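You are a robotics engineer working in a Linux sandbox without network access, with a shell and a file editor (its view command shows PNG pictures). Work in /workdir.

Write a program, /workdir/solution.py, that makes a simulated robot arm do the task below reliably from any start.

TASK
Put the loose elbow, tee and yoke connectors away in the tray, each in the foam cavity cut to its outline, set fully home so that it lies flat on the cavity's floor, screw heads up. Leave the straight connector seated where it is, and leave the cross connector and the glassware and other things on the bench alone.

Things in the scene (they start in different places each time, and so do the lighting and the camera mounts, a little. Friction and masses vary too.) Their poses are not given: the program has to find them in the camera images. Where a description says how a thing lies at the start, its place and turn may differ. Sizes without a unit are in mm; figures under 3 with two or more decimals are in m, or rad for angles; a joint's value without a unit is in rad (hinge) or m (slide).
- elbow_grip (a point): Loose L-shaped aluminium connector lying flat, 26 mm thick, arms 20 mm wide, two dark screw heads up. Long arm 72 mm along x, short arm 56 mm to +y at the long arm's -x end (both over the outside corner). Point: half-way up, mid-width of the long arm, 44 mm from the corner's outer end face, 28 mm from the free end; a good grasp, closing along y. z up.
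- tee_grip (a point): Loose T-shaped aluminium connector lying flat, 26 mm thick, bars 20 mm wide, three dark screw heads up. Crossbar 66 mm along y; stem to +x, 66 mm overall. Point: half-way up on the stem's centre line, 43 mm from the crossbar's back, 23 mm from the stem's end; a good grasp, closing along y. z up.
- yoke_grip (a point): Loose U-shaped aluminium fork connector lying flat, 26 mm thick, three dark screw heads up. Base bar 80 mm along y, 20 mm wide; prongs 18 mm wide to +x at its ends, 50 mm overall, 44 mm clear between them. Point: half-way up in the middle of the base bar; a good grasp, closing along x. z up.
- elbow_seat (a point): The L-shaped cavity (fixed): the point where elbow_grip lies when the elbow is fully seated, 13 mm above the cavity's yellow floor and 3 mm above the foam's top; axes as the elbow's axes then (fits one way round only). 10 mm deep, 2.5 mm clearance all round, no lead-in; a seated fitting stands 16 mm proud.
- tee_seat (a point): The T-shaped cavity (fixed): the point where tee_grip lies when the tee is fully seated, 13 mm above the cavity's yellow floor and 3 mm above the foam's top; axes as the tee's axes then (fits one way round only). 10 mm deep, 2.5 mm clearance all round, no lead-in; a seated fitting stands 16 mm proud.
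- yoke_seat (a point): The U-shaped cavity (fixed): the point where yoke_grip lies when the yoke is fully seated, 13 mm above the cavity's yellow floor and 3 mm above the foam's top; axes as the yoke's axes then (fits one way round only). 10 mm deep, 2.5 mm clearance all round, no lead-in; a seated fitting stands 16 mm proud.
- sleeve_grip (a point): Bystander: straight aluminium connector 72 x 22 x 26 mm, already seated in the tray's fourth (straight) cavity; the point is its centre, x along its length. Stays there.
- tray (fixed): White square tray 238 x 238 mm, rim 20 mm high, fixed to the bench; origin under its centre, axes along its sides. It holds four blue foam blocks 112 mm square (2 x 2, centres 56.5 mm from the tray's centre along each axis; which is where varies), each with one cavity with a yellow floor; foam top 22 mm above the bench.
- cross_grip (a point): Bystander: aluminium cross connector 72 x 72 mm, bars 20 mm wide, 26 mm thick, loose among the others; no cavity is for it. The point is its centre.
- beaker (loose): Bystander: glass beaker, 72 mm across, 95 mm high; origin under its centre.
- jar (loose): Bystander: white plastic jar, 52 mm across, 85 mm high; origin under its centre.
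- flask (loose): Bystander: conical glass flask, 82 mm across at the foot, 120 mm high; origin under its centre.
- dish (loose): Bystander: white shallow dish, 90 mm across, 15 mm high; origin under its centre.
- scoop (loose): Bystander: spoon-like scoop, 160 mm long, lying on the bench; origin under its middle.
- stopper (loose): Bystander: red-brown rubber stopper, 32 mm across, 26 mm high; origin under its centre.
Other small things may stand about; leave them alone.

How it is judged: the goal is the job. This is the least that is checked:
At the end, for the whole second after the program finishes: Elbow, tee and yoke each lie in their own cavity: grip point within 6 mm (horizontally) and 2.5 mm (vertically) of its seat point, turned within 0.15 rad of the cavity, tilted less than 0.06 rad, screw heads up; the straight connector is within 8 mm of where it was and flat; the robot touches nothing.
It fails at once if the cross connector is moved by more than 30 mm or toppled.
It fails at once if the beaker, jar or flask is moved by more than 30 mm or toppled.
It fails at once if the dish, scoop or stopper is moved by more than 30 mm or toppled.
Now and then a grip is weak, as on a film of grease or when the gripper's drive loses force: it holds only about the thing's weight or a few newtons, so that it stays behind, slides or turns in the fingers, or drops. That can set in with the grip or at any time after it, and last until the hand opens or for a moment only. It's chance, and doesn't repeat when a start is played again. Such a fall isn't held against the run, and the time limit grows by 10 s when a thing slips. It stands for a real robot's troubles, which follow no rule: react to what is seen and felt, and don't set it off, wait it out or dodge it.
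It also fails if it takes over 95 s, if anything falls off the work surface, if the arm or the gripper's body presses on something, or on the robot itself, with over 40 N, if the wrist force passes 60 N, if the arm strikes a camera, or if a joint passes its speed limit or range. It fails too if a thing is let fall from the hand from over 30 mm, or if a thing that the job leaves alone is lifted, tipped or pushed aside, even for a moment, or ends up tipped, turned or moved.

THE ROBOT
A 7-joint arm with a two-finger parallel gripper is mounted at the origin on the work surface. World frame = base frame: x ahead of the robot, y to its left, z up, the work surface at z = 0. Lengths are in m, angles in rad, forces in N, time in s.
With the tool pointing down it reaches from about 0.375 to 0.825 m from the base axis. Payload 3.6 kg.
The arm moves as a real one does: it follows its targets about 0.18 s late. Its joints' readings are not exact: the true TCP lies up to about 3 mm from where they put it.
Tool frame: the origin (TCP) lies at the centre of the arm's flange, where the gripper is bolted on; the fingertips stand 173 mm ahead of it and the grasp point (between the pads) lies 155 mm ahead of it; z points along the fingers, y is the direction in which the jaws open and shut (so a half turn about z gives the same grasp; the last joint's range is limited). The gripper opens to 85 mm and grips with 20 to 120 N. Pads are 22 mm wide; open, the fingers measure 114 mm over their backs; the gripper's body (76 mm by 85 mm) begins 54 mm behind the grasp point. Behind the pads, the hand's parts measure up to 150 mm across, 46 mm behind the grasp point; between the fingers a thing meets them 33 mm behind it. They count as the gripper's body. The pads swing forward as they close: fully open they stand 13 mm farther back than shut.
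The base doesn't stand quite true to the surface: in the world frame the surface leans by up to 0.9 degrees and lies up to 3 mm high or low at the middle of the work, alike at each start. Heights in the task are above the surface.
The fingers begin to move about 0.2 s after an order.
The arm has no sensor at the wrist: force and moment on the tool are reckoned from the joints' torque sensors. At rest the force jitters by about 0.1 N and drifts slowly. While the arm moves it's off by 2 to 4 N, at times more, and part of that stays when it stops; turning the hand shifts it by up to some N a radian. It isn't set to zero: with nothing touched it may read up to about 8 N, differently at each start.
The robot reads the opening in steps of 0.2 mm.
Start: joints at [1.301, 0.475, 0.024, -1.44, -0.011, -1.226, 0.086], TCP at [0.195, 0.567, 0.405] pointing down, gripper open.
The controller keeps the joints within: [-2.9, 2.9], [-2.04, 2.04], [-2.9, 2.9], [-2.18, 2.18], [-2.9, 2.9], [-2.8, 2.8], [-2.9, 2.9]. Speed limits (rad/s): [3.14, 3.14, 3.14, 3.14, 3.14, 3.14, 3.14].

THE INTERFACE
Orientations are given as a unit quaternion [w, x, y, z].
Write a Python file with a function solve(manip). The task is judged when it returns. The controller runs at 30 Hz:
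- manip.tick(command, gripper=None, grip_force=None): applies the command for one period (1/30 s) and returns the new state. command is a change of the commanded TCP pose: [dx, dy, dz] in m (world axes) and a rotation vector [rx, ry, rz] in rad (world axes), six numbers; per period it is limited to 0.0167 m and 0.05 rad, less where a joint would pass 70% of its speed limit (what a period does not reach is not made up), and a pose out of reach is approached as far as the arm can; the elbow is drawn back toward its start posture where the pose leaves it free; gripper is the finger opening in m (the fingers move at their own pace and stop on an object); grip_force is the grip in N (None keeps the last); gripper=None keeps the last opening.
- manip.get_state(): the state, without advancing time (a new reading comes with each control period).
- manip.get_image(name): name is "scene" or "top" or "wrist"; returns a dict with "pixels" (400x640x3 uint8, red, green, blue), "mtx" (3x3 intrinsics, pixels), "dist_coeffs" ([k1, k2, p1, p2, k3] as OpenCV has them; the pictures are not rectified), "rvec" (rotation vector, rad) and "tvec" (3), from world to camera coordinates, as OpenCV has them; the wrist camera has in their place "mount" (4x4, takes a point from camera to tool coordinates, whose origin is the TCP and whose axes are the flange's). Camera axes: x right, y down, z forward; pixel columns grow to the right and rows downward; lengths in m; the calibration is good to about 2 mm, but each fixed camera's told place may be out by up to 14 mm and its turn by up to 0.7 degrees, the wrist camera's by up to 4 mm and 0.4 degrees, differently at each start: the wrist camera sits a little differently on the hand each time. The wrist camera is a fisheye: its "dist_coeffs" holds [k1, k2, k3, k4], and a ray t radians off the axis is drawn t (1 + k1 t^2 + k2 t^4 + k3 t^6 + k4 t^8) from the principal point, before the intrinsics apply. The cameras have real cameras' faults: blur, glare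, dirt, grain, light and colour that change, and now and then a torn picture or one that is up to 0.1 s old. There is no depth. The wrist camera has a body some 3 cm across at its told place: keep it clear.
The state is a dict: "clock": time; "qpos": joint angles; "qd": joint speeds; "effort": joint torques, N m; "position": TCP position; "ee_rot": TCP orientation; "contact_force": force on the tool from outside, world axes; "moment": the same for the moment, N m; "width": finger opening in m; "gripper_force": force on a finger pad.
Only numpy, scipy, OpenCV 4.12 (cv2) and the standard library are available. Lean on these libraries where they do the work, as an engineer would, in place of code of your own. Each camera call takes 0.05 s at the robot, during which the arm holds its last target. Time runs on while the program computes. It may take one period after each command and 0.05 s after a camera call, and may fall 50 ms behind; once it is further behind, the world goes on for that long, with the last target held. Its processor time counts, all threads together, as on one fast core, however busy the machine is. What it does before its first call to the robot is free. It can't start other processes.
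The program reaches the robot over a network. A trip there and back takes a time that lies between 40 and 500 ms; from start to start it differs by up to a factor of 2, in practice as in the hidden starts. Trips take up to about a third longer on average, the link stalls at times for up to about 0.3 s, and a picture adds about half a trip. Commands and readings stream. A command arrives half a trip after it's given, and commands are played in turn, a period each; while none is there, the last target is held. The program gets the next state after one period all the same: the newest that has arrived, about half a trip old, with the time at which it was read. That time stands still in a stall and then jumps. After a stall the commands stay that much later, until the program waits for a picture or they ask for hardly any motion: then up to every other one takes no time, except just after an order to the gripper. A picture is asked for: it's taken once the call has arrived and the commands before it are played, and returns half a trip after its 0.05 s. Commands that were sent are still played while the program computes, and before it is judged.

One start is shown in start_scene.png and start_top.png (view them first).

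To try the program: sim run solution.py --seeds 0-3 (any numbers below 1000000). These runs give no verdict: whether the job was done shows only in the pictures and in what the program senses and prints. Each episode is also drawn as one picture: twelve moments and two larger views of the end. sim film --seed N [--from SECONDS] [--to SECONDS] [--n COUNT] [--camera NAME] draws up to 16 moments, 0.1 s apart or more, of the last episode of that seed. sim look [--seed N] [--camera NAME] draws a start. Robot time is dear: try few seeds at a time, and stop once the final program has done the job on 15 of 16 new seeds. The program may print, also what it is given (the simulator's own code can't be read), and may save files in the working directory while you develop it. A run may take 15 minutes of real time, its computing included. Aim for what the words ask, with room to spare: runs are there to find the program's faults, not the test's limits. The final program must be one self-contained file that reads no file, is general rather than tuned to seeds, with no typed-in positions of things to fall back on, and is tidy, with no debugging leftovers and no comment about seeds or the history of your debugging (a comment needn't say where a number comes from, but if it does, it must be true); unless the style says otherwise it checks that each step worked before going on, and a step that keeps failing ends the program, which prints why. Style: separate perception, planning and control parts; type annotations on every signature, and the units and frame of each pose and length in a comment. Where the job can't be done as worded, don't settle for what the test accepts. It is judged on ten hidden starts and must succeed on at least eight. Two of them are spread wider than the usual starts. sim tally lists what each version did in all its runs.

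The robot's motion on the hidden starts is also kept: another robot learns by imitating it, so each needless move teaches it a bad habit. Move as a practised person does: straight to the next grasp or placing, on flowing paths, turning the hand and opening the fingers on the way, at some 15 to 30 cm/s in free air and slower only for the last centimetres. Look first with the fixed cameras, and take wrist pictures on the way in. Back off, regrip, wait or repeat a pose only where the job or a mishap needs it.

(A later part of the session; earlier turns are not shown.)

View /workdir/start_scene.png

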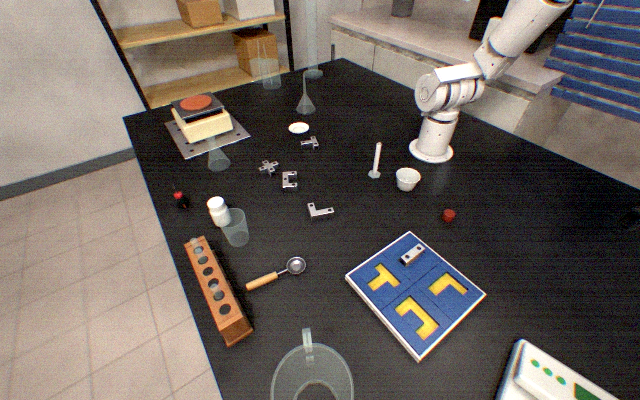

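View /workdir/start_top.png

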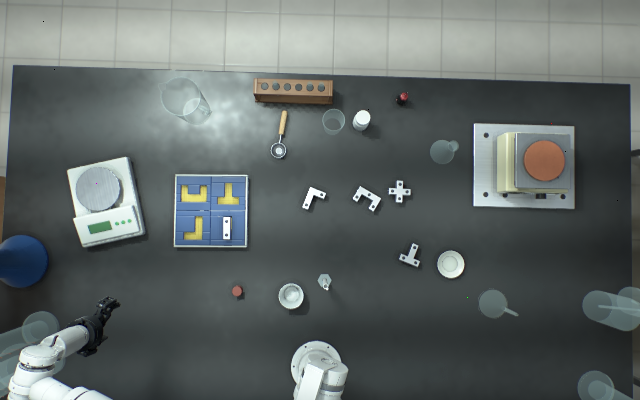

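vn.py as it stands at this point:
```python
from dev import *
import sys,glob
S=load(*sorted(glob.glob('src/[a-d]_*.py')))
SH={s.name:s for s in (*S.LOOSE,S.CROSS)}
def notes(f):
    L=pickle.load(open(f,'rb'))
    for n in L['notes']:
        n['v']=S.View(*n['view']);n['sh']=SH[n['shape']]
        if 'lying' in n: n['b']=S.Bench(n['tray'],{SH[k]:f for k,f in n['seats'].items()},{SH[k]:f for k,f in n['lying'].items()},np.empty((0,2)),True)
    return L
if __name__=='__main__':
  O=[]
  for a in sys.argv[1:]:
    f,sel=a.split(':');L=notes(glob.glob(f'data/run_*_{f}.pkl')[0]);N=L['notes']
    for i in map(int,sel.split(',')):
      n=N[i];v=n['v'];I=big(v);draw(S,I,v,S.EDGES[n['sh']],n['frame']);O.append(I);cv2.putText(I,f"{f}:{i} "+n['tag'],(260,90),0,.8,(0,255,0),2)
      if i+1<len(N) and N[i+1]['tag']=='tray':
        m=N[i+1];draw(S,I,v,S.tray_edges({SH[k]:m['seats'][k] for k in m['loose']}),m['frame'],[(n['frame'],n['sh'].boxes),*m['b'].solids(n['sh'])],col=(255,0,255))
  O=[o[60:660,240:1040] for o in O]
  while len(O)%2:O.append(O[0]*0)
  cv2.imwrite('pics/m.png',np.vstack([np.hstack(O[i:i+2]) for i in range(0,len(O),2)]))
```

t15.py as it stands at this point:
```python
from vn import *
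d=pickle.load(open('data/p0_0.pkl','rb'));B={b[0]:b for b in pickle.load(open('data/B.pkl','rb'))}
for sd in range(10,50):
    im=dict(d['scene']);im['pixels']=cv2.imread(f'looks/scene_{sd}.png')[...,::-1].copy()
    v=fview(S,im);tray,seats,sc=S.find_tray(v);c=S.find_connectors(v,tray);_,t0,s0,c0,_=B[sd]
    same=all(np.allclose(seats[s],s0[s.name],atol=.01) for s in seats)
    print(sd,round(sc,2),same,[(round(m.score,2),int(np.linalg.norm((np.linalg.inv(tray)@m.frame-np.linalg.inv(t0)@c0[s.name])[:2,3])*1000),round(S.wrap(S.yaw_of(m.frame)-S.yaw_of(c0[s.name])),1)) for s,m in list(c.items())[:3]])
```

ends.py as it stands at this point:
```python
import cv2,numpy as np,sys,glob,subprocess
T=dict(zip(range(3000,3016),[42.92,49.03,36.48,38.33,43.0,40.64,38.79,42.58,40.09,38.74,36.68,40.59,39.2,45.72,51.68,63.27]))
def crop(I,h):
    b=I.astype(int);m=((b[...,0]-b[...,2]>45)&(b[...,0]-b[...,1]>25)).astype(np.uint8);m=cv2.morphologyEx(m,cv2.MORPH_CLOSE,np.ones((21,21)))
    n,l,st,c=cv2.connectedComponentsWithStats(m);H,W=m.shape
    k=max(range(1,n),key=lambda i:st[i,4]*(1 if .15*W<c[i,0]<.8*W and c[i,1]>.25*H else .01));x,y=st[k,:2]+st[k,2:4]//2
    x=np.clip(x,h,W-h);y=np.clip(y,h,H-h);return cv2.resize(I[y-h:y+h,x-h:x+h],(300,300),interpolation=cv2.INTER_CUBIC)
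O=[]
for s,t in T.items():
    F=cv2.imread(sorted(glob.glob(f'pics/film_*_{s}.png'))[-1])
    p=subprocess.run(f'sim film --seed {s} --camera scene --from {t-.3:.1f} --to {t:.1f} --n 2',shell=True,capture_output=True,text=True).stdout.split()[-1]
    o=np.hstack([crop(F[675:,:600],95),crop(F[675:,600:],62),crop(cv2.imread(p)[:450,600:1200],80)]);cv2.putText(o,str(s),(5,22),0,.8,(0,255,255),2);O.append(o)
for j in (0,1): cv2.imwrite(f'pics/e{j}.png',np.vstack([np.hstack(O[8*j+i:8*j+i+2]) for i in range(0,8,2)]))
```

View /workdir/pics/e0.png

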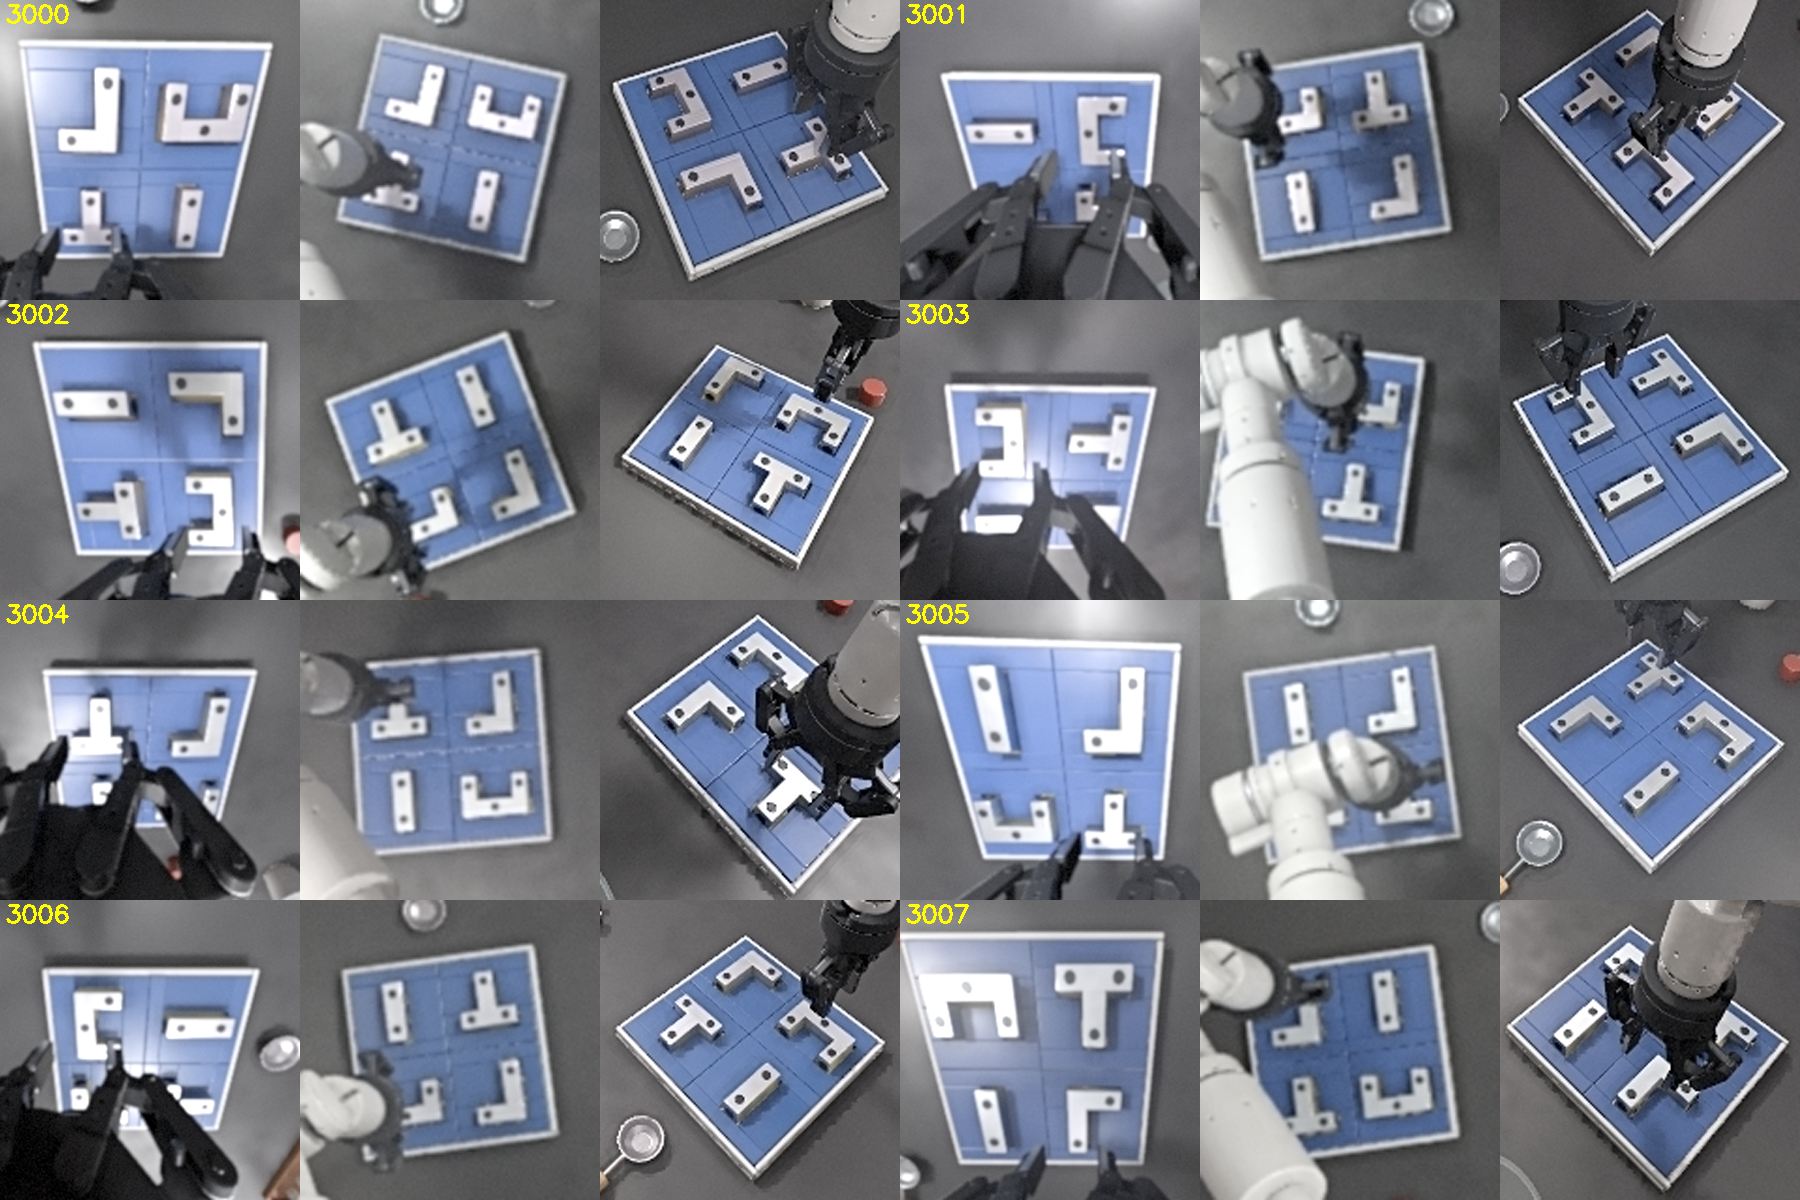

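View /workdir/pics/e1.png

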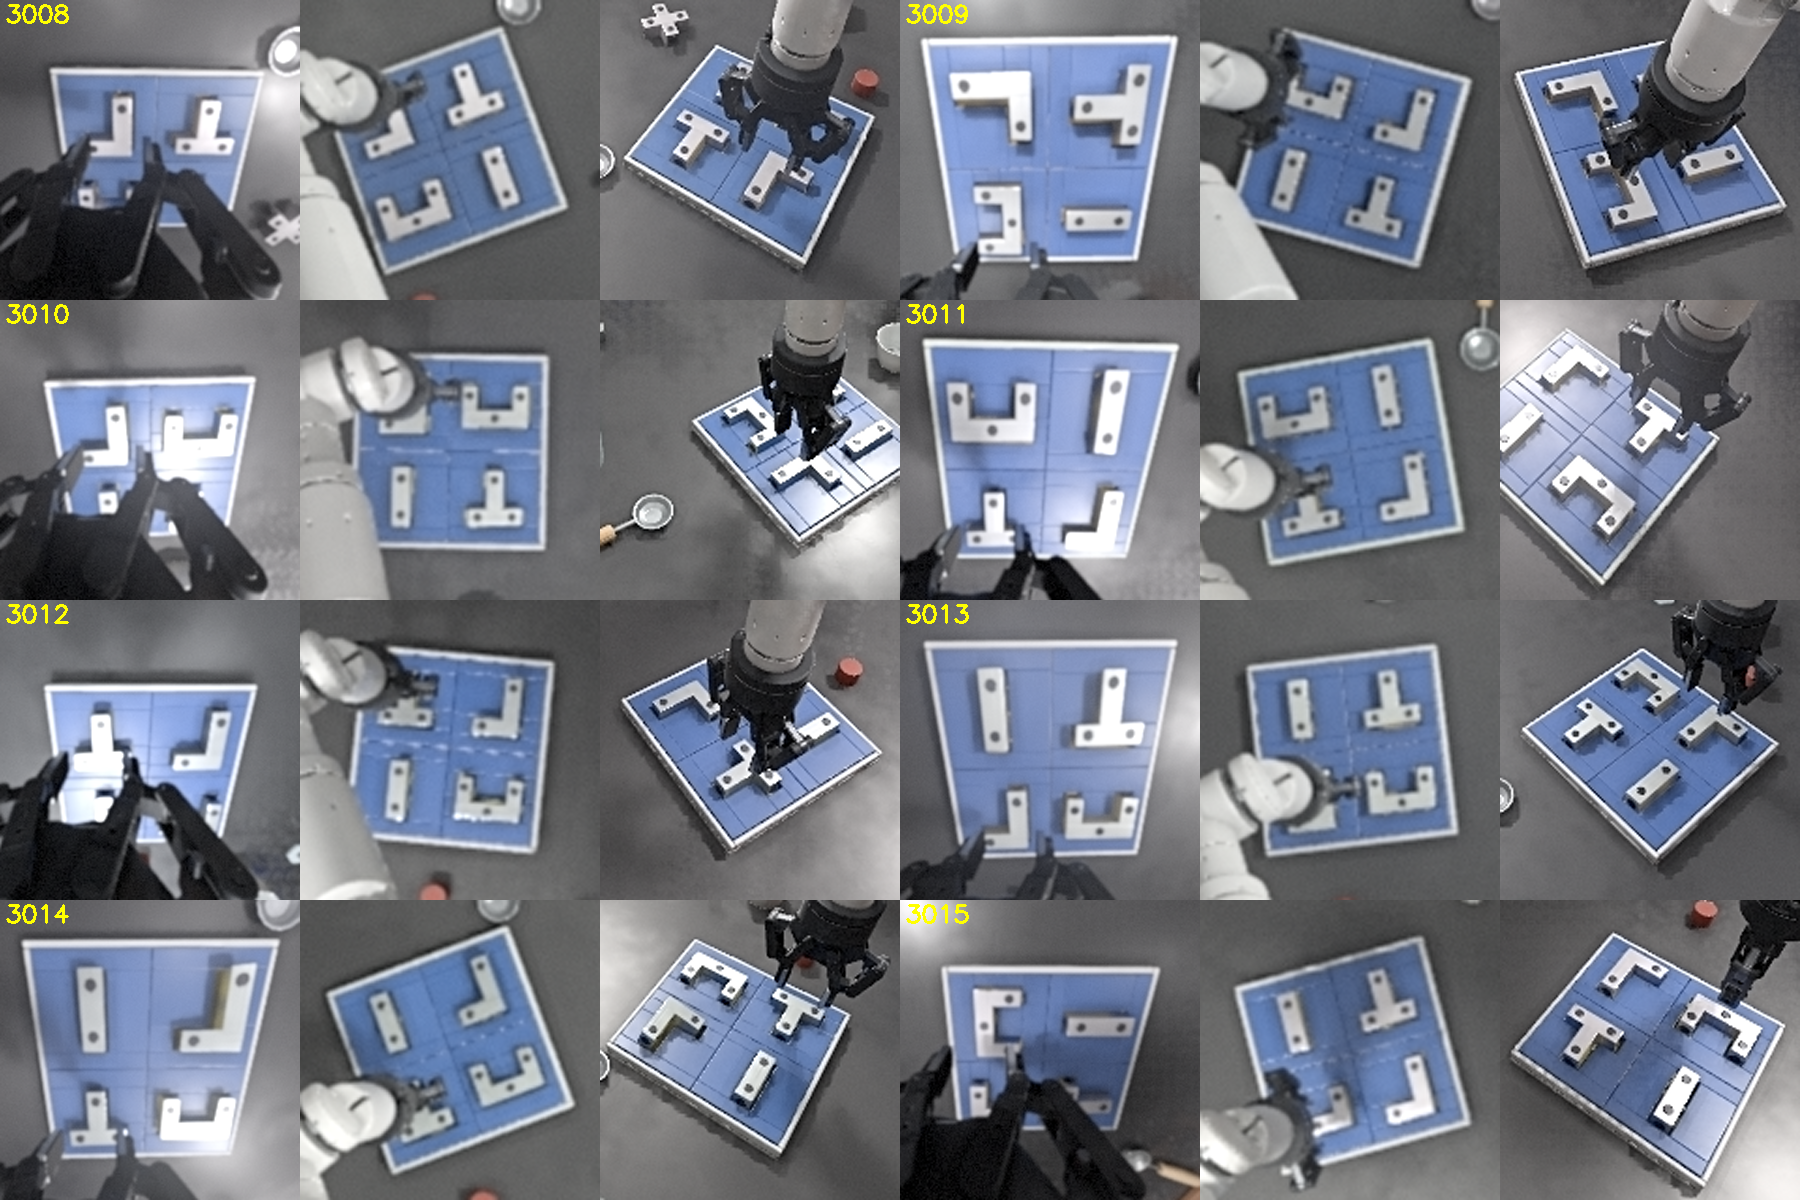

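```bash
cd /workdir && sim film --seed 3014 --camera scene --from 51.3 --to 51.6 --n 2; sim film --seed 3014 --camera wrist --from 8 --to 28 --n 16; python3 - <<'E'
import cv2,glob,numpy as np,os
p=sorted(glob.glob('/workdir/pics/part_*_3014.png'),key=os.path.getmtime);I=cv2.imread(p[-2])[:450,600:1200];F=cv2.imread(glob.glob('/workdir/pics/film_*_3014.png')[0])[675:,:600]
b=I.astype(int);ys,xs=np.nonzero((b[...,0]-b[...,2]>45)&(np.arange(600)<480)[None]&(np.arange(450)>200)[:,None]);x,y=int(np.median(xs)),int(np.median(ys))
cv2.imwrite('/workdir/pics/m.png',np.hstack([cv2.resize(I[y-70:y+70,x-80:x+70],(900,840),interpolation=cv2.INTER_CUBIC),cv2.resize(F[100:268,150:330],(900,840),interpolation=cv2.INTER_CUBIC)]));os.system(f'cp {p[-1]} /workdir/pics/m0.png')
E
```

View /workdir/pics/m.png

View /workdir/pics/m0.png

```text
picture: /workdir/pics/part_30_3014.png
picture: /workdir/pics/part_31_3014.png
```

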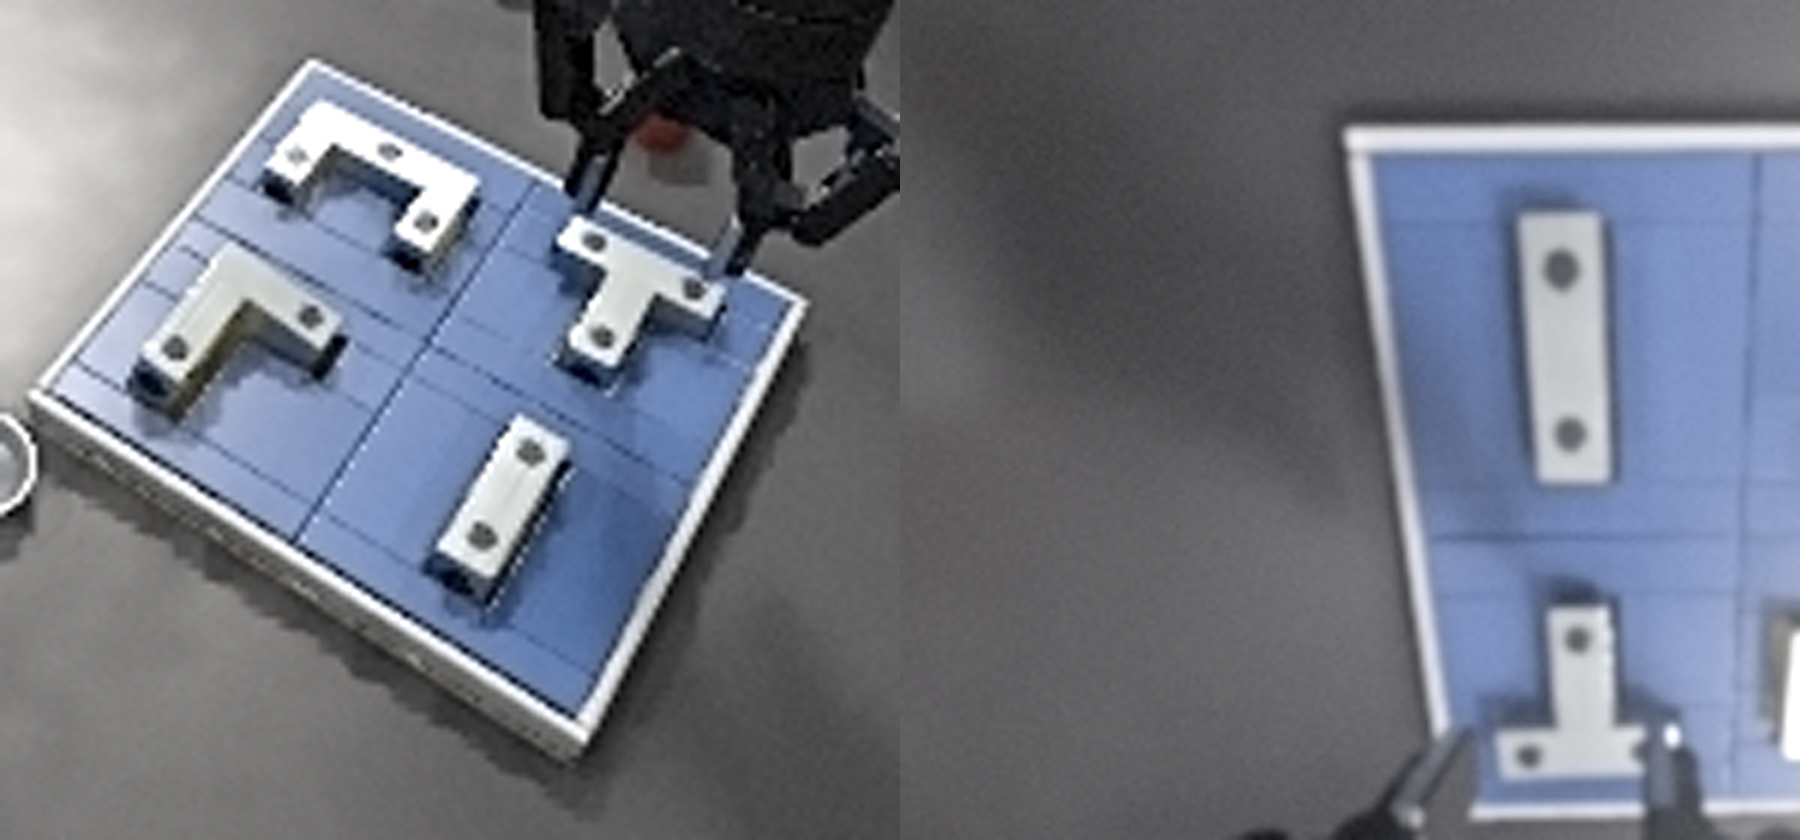

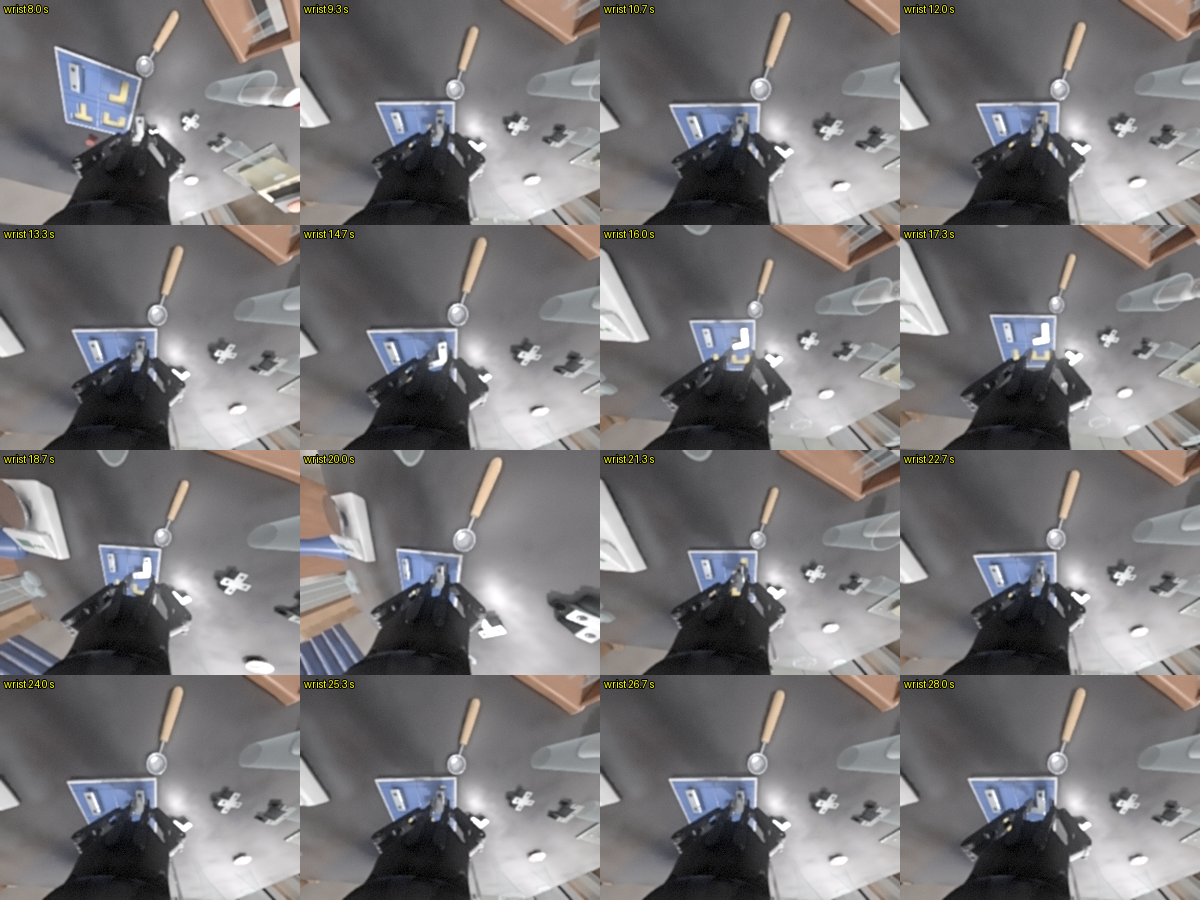

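```bash
cd /workdir && python3 - <<'E'
import cv2,glob,numpy as np
F=cv2.imread(glob.glob('pics/film_*_3014.png')[0])[675:,:600]
I=cv2.resize(F[110:290,230:420],None,fx=7,fy=7,interpolation=cv2.INTER_CUBIC)
cv2.imwrite('pics/m.png',I)
E
```

View /workdir/pics/m.png

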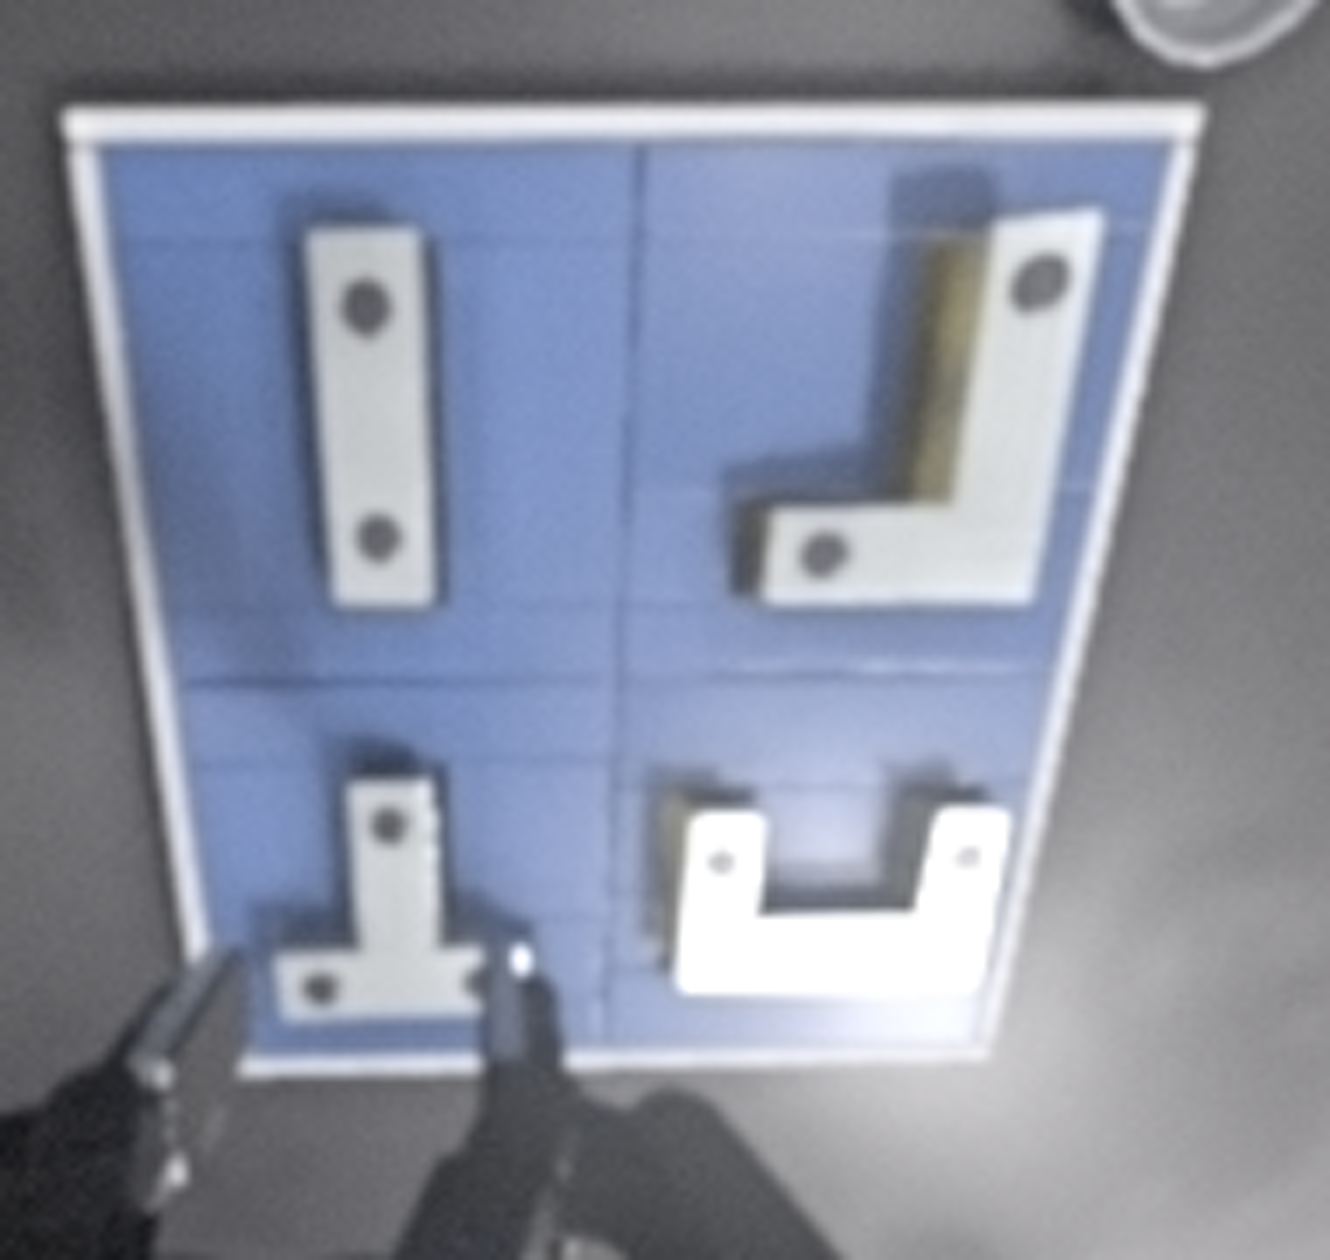

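```bash
cd /workdir && python3 - <<'E'
import numpy as np,cv2
from scipy.optimize import least_squares
from scipy.spatial.transform import Rotation as R
np.set_printoptions(suppress=True,precision=3)
px=lambda p:(np.array(p,float)+.5)/7-.5+[230,110]
def proj(c,P): q=R.from_rotvec(c[:3]).apply(P)+c[3:6];return c[6]*q[:,:2]/q[:,2:]+[299.5,224.5]
# tray frame: x right, y up in the picture, mm
P=np.array([[-119,119,20],[119,119,20],[119,-119,20],[-56.5,78.5,38],[-56.5,34.5,38],[-56.5,-34.5,38],[-77.5,-79.5,38],[25.5,-44.5,38],[87.5,-44.5,38]],float)
U=px([[62,108],[1205,103],[988,1057],[366,307],[378,538],[389,825],[320,988],[721,861],[967,856]])
s=least_squares(lambda c:(proj(c,P)-U).ravel(),[3,0,0,0,0,250,180]);c=s.x;print('cam',c,np.abs(s.fun).max())
E_=np.array([[28,-10,13],[28,10,13],[-24,10,13],[-24,46,13],[-44,46,13],[-44,-10,13],[15,0,13],[-34,34,13]],float)
V=px([[1102,211],[998,222],[953,502],[772,508],[761,602],[1031,600],[1039,283],[824,553]])
seat=np.array([56.5+18,56.5+8,25]);Z=R.from_euler('z',90,degrees=True)
s=least_squares(lambda p:(proj(c,Z.apply(R.from_rotvec(p[3:]).apply(E_)+p[:3])+seat)-V).ravel(),np.zeros(6));print('elbow off seat',s.x,np.abs(s.fun).max())
print('corner heights',(R.from_rotvec(s.x[3:]).apply(E_)+s.x[:3]-E_)[:6,2])
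E
```

```text
cam [  3.48   -0.02    0.024  31.581 -40.102 233.515 120.273] 0.5746223388420049
elbow off seat [-0.794 -2.175  9.133 -0.134  0.024 -0.001] 1.1102543727738805
corner heights [ 9.689  7.019  8.242  3.438  3.908 11.382]
```

```bash
cd /workdir && cat > audit.py <<'E'
from vn import *
import subprocess,os
T=dict(zip(range(3000,3016),[42.92,49.03,36.48,38.33,43.0,40.64,38.79,42.58,40.09,38.74,36.68,40.59,39.2,45.72,51.68,63.27]))
d=pickle.load(open('data/p0_0.pkl','rb'));v0=fview(S,d['scene']);f=d['scene']['mtx'][1,1]*450/400
K=np.array([[f,0,299.5],[0,f,224.5],[0,0,1]])
def frames(s,a,b):
    p=subprocess.run(f'sim film --seed {s} --camera scene --from {a:.1f} --to {b:.1f} --n 2',shell=True,capture_output=True,text=True).stdout.split()[-1]
    I=cv2.imread(p)[...,::-1];os.remove(p);return [S.View(I[:450,x:x+600].copy(),K,np.zeros(5),v0.camera) for x in (0,600)]
for s,t in T.items():
    first,last=frames(s,0,t);tray,seats,sc=S.find_tray(first)
    tray=S.fit_edges(first,S.tray_edges(seats),tray,(.01,.01,.03,.03,.03,.05)).frame
    V=[last,*frames(s,t-9,t-7)];out=[]
    for sh in S.LOOSE:
        seat=tray@seats[sh];F=[S.fit_edges(v,S.EDGES[sh],seat,(.01,.01,1e-4,1e-3,1e-3,.05),S.offsets(S.span(.012,.002),S.span(.012,.002),[0],[0],[0],[0])) for v in V]
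        b=max(F,key=lambda x:x.support);o=(b.frame-seat)[:2,3];away=(seat[:2,3]-first.eye[:2]);r=np.linalg.norm(away);away/=r
        out.append(f"{sh.name} up~{o@away*1000*(first.eye[2]-.04)/r:5.1f} side {np.cross(np.r_[away,0],np.r_[o,0])[2]*1000:4.1f} sup {b.support:.2f}")
    print(s,f'{sc:.2f}',' | '.join(out),flush=True)
E
OMP_NUM_THREADS=1 python3 audit.py
```

```text
3000 0.85 elbow up~ 22.7 side  9.4 sup 1.00 | tee up~-15.3 side 11.3 sup 0.92 | yoke up~ 12.7 side  5.3 sup 0.74
3001 0.87 elbow up~ -0.9 side  1.2 sup 1.00 | tee up~ -0.4 side -0.5 sup 1.00 | yoke up~ -1.3 side -1.4 sup 0.87
3002 0.88 elbow up~  1.7 side -0.9 sup 0.88 | tee up~ -2.1 side  0.9 sup 1.00 | yoke up~  1.2 side  0.1 sup 0.98
3003 0.88 elbow up~  2.6 side -0.1 sup 1.00 | tee up~ -0.5 side  1.1 sup 1.00 | yoke up~  0.4 side  0.6 sup 0.96
3004 0.89 elbow up~  0.8 side -0.8 sup 1.00 | tee up~ -2.3 side  0.6 sup 0.83 | yoke up~  0.6 side -0.5 sup 1.00
3005 0.87 elbow up~ -0.8 side  0.8 sup 1.00 | tee up~ -0.1 side -0.8 sup 0.97 | yoke up~  1.5 side -0.4 sup 1.00
3006 0.86 elbow up~  4.1 side  2.8 sup 0.83 | tee up~ 16.7 side -1.7 sup 0.74 | yoke up~  8.4 side 12.8 sup 0.64
3007 0.84 elbow up~ 29.2 side 12.3 sup 0.66 | tee up~  1.2 side 15.1 sup 0.79 | yoke up~  4.5 side  5.2 sup 0.71
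3008 0.87 elbow up~  1.1 side -0.7 sup 0.96 | tee up~  0.6 side  0.2 sup 1.00 | yoke up~ -0.3 side -0.1 sup 1.00
3009 0.85 elbow up~ 12.2 side -8.3 sup 0.88 | tee up~  3.6 side  1.2 sup 0.90 | yoke up~ 32.7 side  0.2 sup 0.68
3010 0.83 elbow up~ -0.8 side  0.1 sup 0.89 | tee up~  1.0 side  0.9 sup 1.00 | yoke up~  0.6 side -1.7 sup 1.00
3011 0.83 elbow up~ -0.9 side -0.2 sup 0.99 | tee up~ -2.0 side -0.4 sup 0.91 | yoke up~  1.3 side  0.7 sup 1.00
3012 0.87 elbow up~ -0.4 side -0.2 sup 1.00 | tee up~ -0.3 side  0.3 sup 0.91 | yoke up~  1.5 side -0.7 sup 1.00
3013 0.81 elbow up~ 19.2 side  7.0 sup 0.74 | tee up~ 16.8 side -6.8 sup 0.88 | yoke up~  8.2 side  4.2 sup 0.67
3014 0.78 elbow up~  1.5 side  1.5 sup 0.48 | tee up~  2.9 side 11.4 sup 0.79 | yoke up~  8.0 side  1.5 sup 0.71
3015 0.91 elbow up~  0.6 side -1.4 sup 1.00 | tee up~ -0.8 side  1.3 sup 1.00 | yoke up~  0.9 side -0.4 sup 1.00
```

```bash
cd /workdir && python3 - <<'E'
s=open('audit.py').read()
s=s.replace("    tray=S.fit_edges(first,S.tray_edges(seats),tray,(.01,.01,.03,.03,.03,.05)).frame\n","""    M=S.tray_edges(seats);C=[];ray=tray[:3,3]-first.eye;ray/=np.linalg.norm(ray)
    for dr in S.span(.12,.03):
      for tl in S.offsets([0],[0],[0],S.span(.05,.05),S.span(.05,.05),[0]):
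        ft=S.fit_edges(first,M,S.pose(ray*dr)@tray@tl,(.02,.02,.03,.04,.04,.08),S.offsets(S.span(.024,.004),S.span(.024,.004),[0],[0],[0],S.span(.08,.04)))
        C.append(S.fit_edges(first,M,ft.frame,(.02,.02,.03,.04,.04,.08)))
    ft=max(C,key=lambda x:x.support);tray=ft.frame;sc=ft.support
""").replace("away=(seat[:2,3]-first.eye[:2])","eye=S.transform(np.linalg.inv(tray),first.eye);o=(np.linalg.inv(tray)@b.frame-seats[sh])[:2,3];away=(seats[sh][:2,3]-eye[:2])").replace("(first.eye[2]-.04)","(eye[2]-.04)")
open('audit.py','w').write(s)
E
OMP_NUM_THREADS=1 python3 audit.py
```

```text
3000 1.00 elbow up~  2.5 side  0.2 sup 1.00 | tee up~-21.3 side  1.0 sup 0.93 | yoke up~  2.6 side -0.2 sup 1.00
3001 0.99 elbow up~ -0.9 side  1.3 sup 1.00 | tee up~ -0.3 side -0.5 sup 1.00 | yoke up~ -1.3 side -1.4 sup 0.87
3002 0.98 elbow up~  1.8 side -0.9 sup 0.89 | tee up~ -2.0 side  0.8 sup 1.00 | yoke up~  1.3 side  0.0 sup 0.98
3003 0.99 elbow up~  2.6 side -0.2 sup 1.00 | tee up~ -0.3 side  1.2 sup 1.00 | yoke up~  0.3 side  0.8 sup 0.96
3004 0.99 elbow up~  0.8 side -0.8 sup 1.00 | tee up~ -2.2 side  0.7 sup 0.83 | yoke up~  0.7 side -0.5 sup 1.00
3005 0.98 elbow up~ -0.7 side  0.8 sup 1.00 | tee up~ -0.0 side -0.8 sup 0.97 | yoke up~  1.4 side -0.5 sup 1.00
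3006 0.97 elbow up~  1.0 side -0.0 sup 1.00 | tee up~ -1.7 side  0.5 sup 1.00 | yoke up~  0.8 side -0.3 sup 0.94
3007 0.97 elbow up~  0.9 side  0.1 sup 0.88 | tee up~ -2.3 side -0.1 sup 1.00 | yoke up~ -2.1 side -1.8 sup 1.00
3008 0.98 elbow up~  1.4 side -0.8 sup 0.96 | tee up~  0.8 side  0.4 sup 1.00 | yoke up~  0.1 side -0.3 sup 1.00
3009 0.98 elbow up~  3.5 side -1.3 sup 1.00 | tee up~  1.0 side  0.7 sup 1.00 | yoke up~  0.5 side -1.2 sup 0.89
3010 0.95 elbow up~ -0.8 side  0.1 sup 0.90 | tee up~  1.2 side  0.8 sup 1.00 | yoke up~  0.6 side -1.6 sup 1.00
3011 0.93 elbow up~ -0.9 side -0.2 sup 0.99 | tee up~ -2.0 side -0.4 sup 0.91 | yoke up~  1.4 side  0.7 sup 1.00
3012 0.97 elbow up~ -0.4 side -0.2 sup 1.00 | tee up~ -0.3 side  0.2 sup 0.91 | yoke up~  1.5 side -0.7 sup 1.00
3013 0.96 elbow up~  1.2 side -0.5 sup 0.97 | tee up~ -1.4 side  0.7 sup 1.00 | yoke up~  1.4 side  0.3 sup 1.00
3014 0.96 elbow up~  6.3 side  0.6 sup 0.97 | tee up~ -2.5 side  0.2 sup 0.99 | yoke up~ -0.8 side  0.6 sup 1.00
3015 0.99 elbow up~  0.5 side -1.4 sup 1.00 | tee up~ -0.6 side  1.3 sup 1.00 | yoke up~  0.8 side -0.3 sup 1.00
```

```bash
cd /workdir && sed -e 's/for s,t in T.items():/for s,t in [(3000,T[3000])]:/' -e 's/V=\[last,\*frames(s,t-9,t-7)\]/V=[last]/' audit.py > audit1.py && OMP_NUM_THREADS=1 python3 audit1.py; python3 - <<'E'
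import cv2,glob,numpy as np
O=[cv2.resize(cv2.imread(glob.glob(f'pics/film_*_{s}.png')[0])[675:,:600][100:290,x:x+190],None,fx=4.5,fy=4.5,interpolation=cv2.INTER_CUBIC) for s,x in ((3000,240),(3009,240))]
cv2.imwrite('pics/m.png',np.hstack(O))
E
sim tally | tail -4; python3 -c "import ast;ast.parse(open('solution.py').read())"; wc -l solution.py
```

View /workdir/pics/m.png

```text
3000 1.00 elbow up~  2.5 side  0.2 sup 1.00 | tee up~ -0.3 side  2.0 sup 0.89 | yoke up~  2.6 side -0.2 sup 1.00
version 12, trial.py: 3 runs, on seeds 12,68,95; peak wrist force 33 N, highest fall 0 mm, largest shift of a thing to be left alone 0 mm
version 13, solution.py: 8 runs, on seeds 2000-2007; peak wrist force 29 N, highest fall 1 mm, largest shift of a thing to be left alone 0 mm
version 14, trial.py: 1 runs, on seeds 2007; peak wrist force 24 N, highest fall 0 mm, largest shift of a thing to be left alone 0 mm
version 15, solution.py as it stands: 16 runs, on seeds 3000-3015; peak wrist force 28 N, highest fall 1 mm, largest shift of a thing to be left alone 0 mm
1270 solution.py
```

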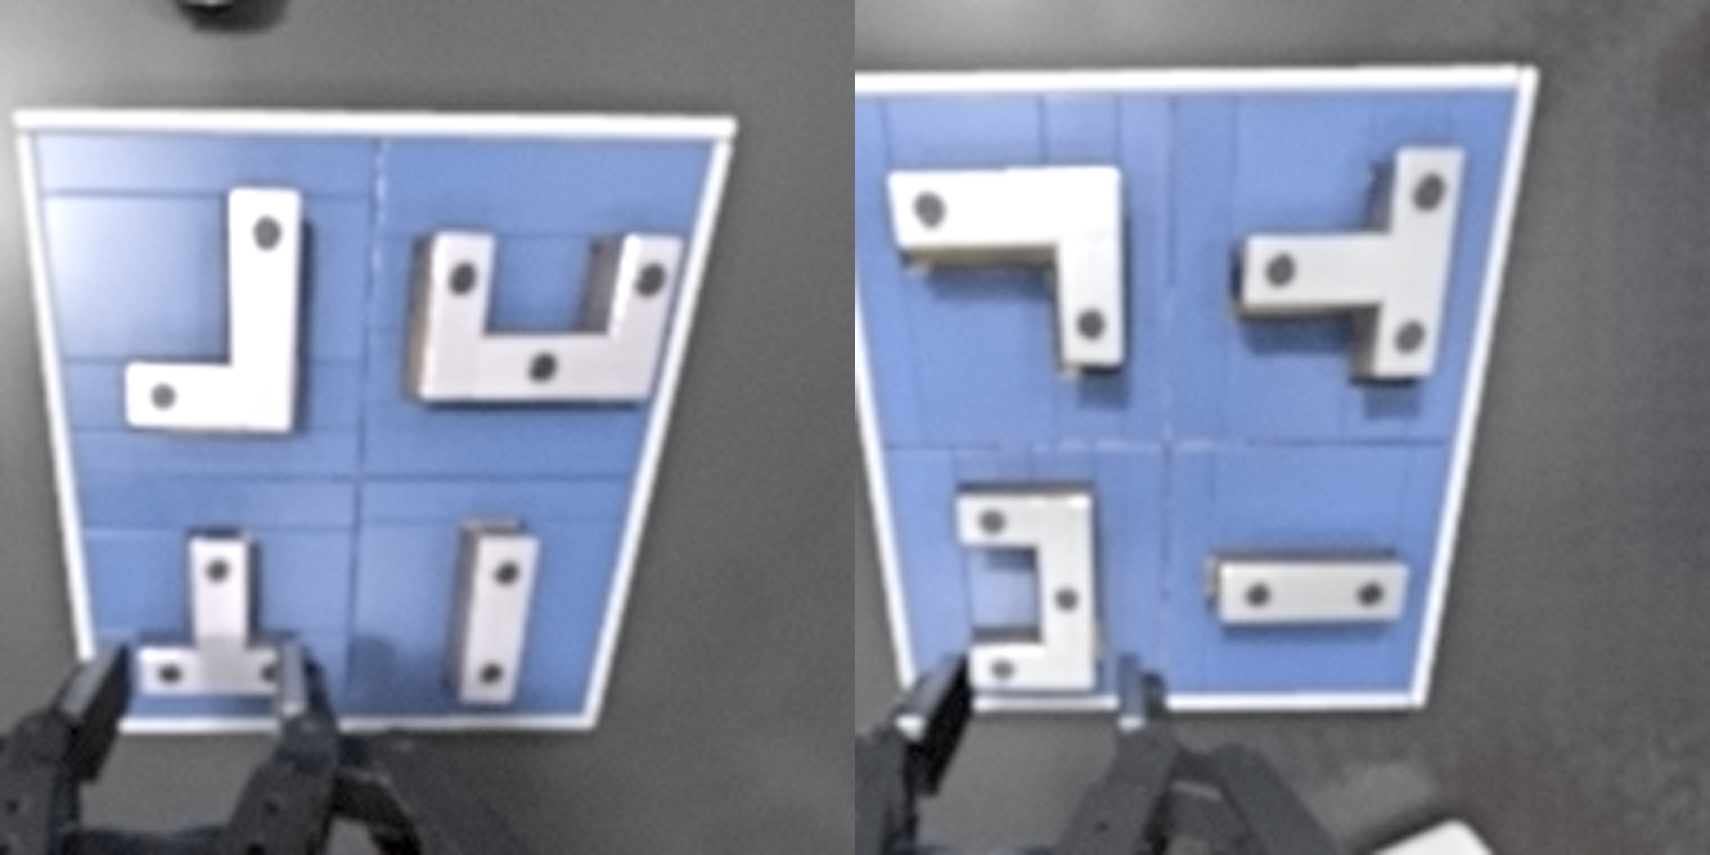

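```bash
cd /workdir && python3 - <<'E'
import numpy as np
from scipy.optimize import least_squares
from scipy.spatial.transform import Rotation as R
np.set_printoptions(suppress=True,precision=3)
px=lambda p:(np.array(p,float)-[855,0]+.5)/4.5-.5+[240,100]
def proj(c,P): q=R.from_rotvec(c[:3]).apply(P)+c[3:6];return 120.3*q[:,:2]/q[:,2:]+[299.5,224.5]
P=np.array([[119,119,20],[119,-119,20],[34.5,56.5,38],[79.5,77.5,38],[79.5,35.5,38],[34.5,-56.5,38],[78.5,-56.5,38],[-41.5,-56.5,38],[-68.5,-25.5,38],[-68.5,-87.5,38]],float)
U=px([[1537,68],[1425,705],[1281,269],[1429,191],[1409,337],[1258,594],[1371,594],[1067,598],[992,521],[1002,669]])
s=least_squares(lambda c:(proj(c,P)-U).ravel(),[3.4,0,0,0,0,230]);c=s.x;print('cam residual px',np.abs(s.fun).max())
E_=np.array([[28,-10,13],[28,10,13],[-24,10,13],[-24,46,13],[-44,46,13],[-44,-10,13],[15,0,13],[-34,34,13]],float)
V=px([[889,175],[901,247],[1058,241],[1065,367],[1121,366],[1118,167],[930,209],[1091,324]])
seat=np.array([-64.5,74.5,25]);Z=R.from_euler('z',180,degrees=True)
for n,m in (('free',np.ones(6)),('flat on floor',np.array([1,1,0,0,0,1]))):
    s=least_squares(lambda p:(proj(c,Z.apply(R.from_rotvec((p*m)[3:]).apply(E_)+(p*m)[:3])+seat)-V).ravel(),np.zeros(6));print(n,s.x*m,'rms px',s.fun.std().round(2))
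E
```

```text
cam residual px 0.8921584734287649
free [-3.67  -0.891  1.98  -0.082  0.103 -0.006] rms px 0.38
flat on floor [-2.207 -0.16  -0.     0.     0.     0.006] rms px 0.55
```

```bash
cd /workdir && cat > a3.py <<'E'
import subprocess,cv2,numpy as np
def fr(cam,a,b):
    p=subprocess.run(f'sim film --seed 3009 --camera {cam} --from {a} --to {b} --n 2',shell=True,capture_output=True,text=True).stdout.split()[-1]
    I=cv2.imread(p);return [I[:450,x:x+600] for x in (0,600)]
W=fr('wrist',13.2,13.8)+fr('wrist',14.3,25)
Sx=fr('scene',19,30)
O=[cv2.resize(w[120:300,210:390],(600,600),interpolation=cv2.INTER_CUBIC) for w in W]
for I in Sx:
    b=I.astype(int);ys,xs=np.nonzero((b[...,0]-b[...,2]>45)&(np.arange(600)<480)[None]&(np.arange(450)>200)[:,None]);x,y=int(np.median(xs)),int(np.median(ys))
    O.append(cv2.resize(I[y-70:y+50,x-75:x+45],(600,600),interpolation=cv2.INTER_CUBIC))
cv2.imwrite('pics/m.png',np.vstack([np.hstack(O[:3]),np.hstack(O[3:])]))
E
python3 a3.py
```

View /workdir/pics/m.png

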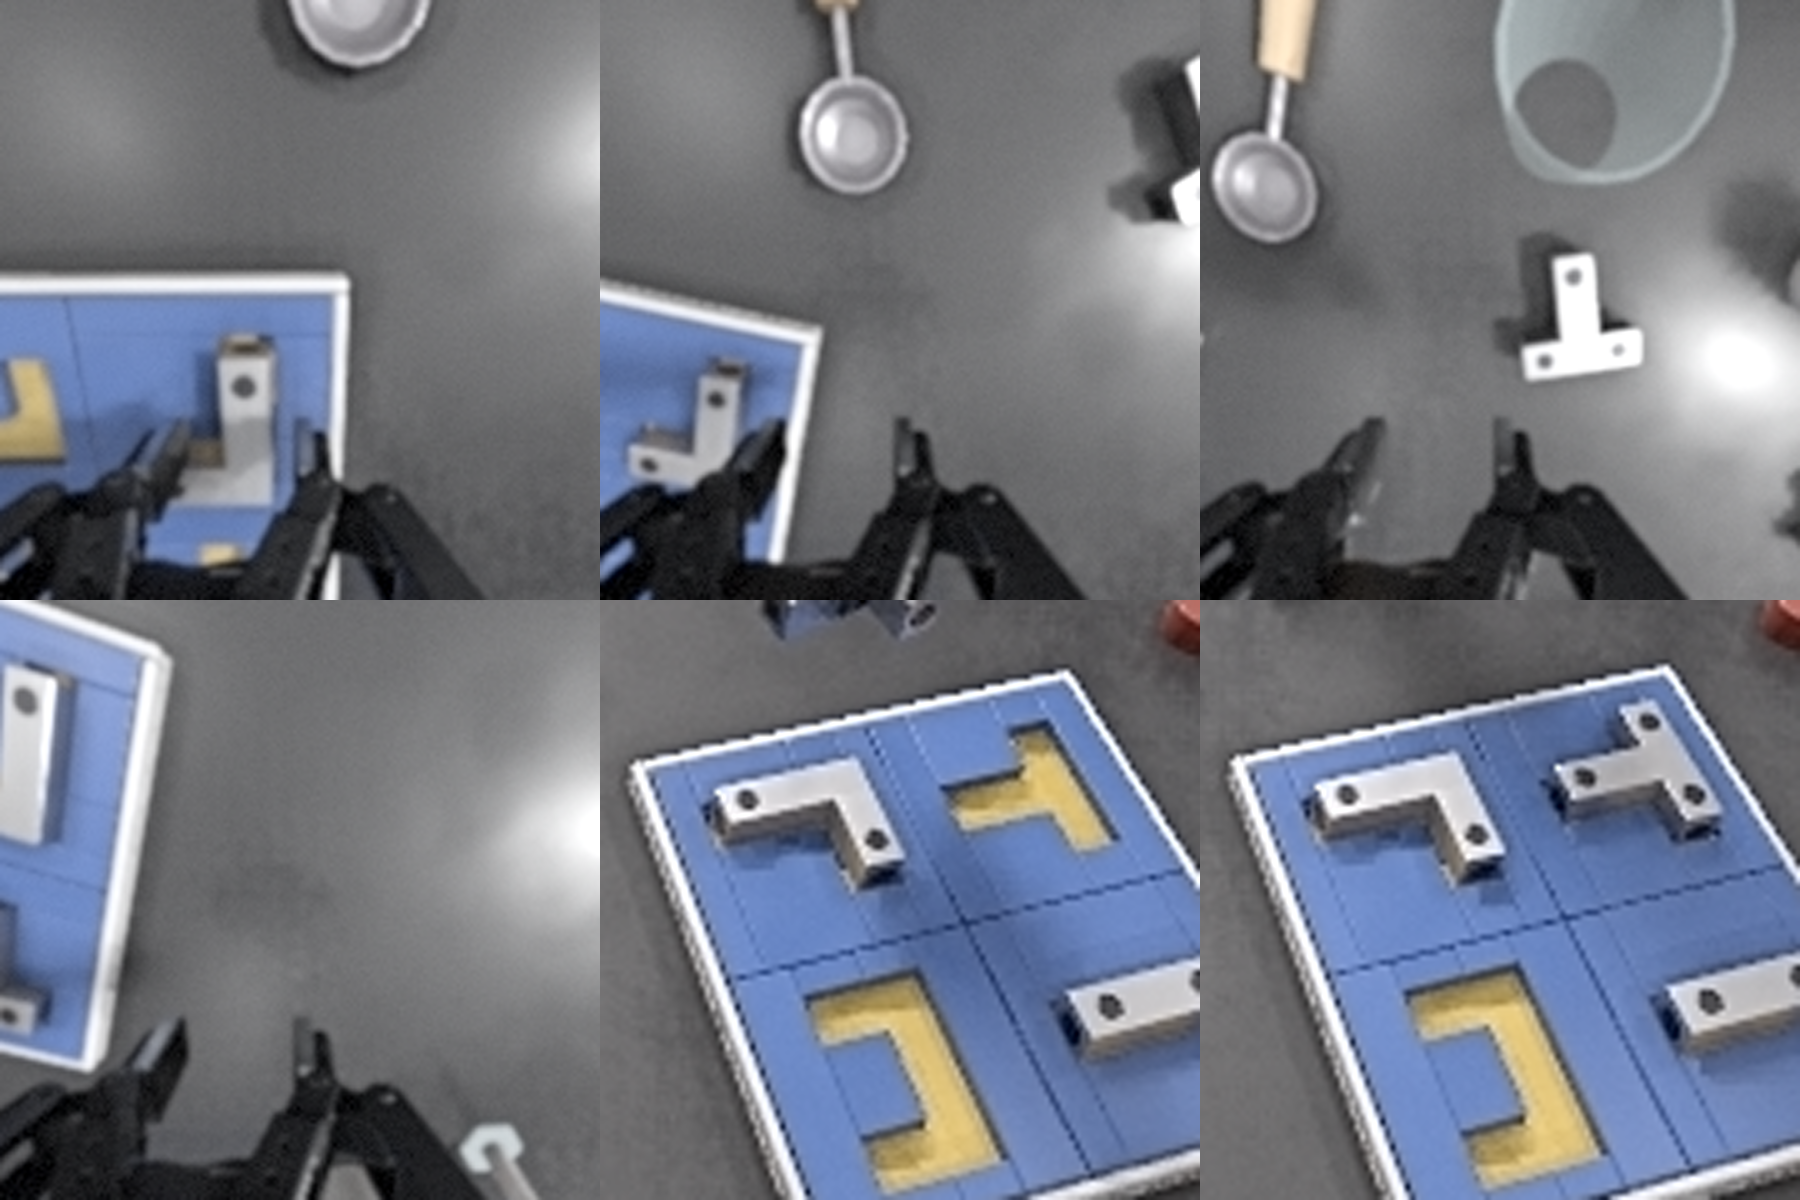

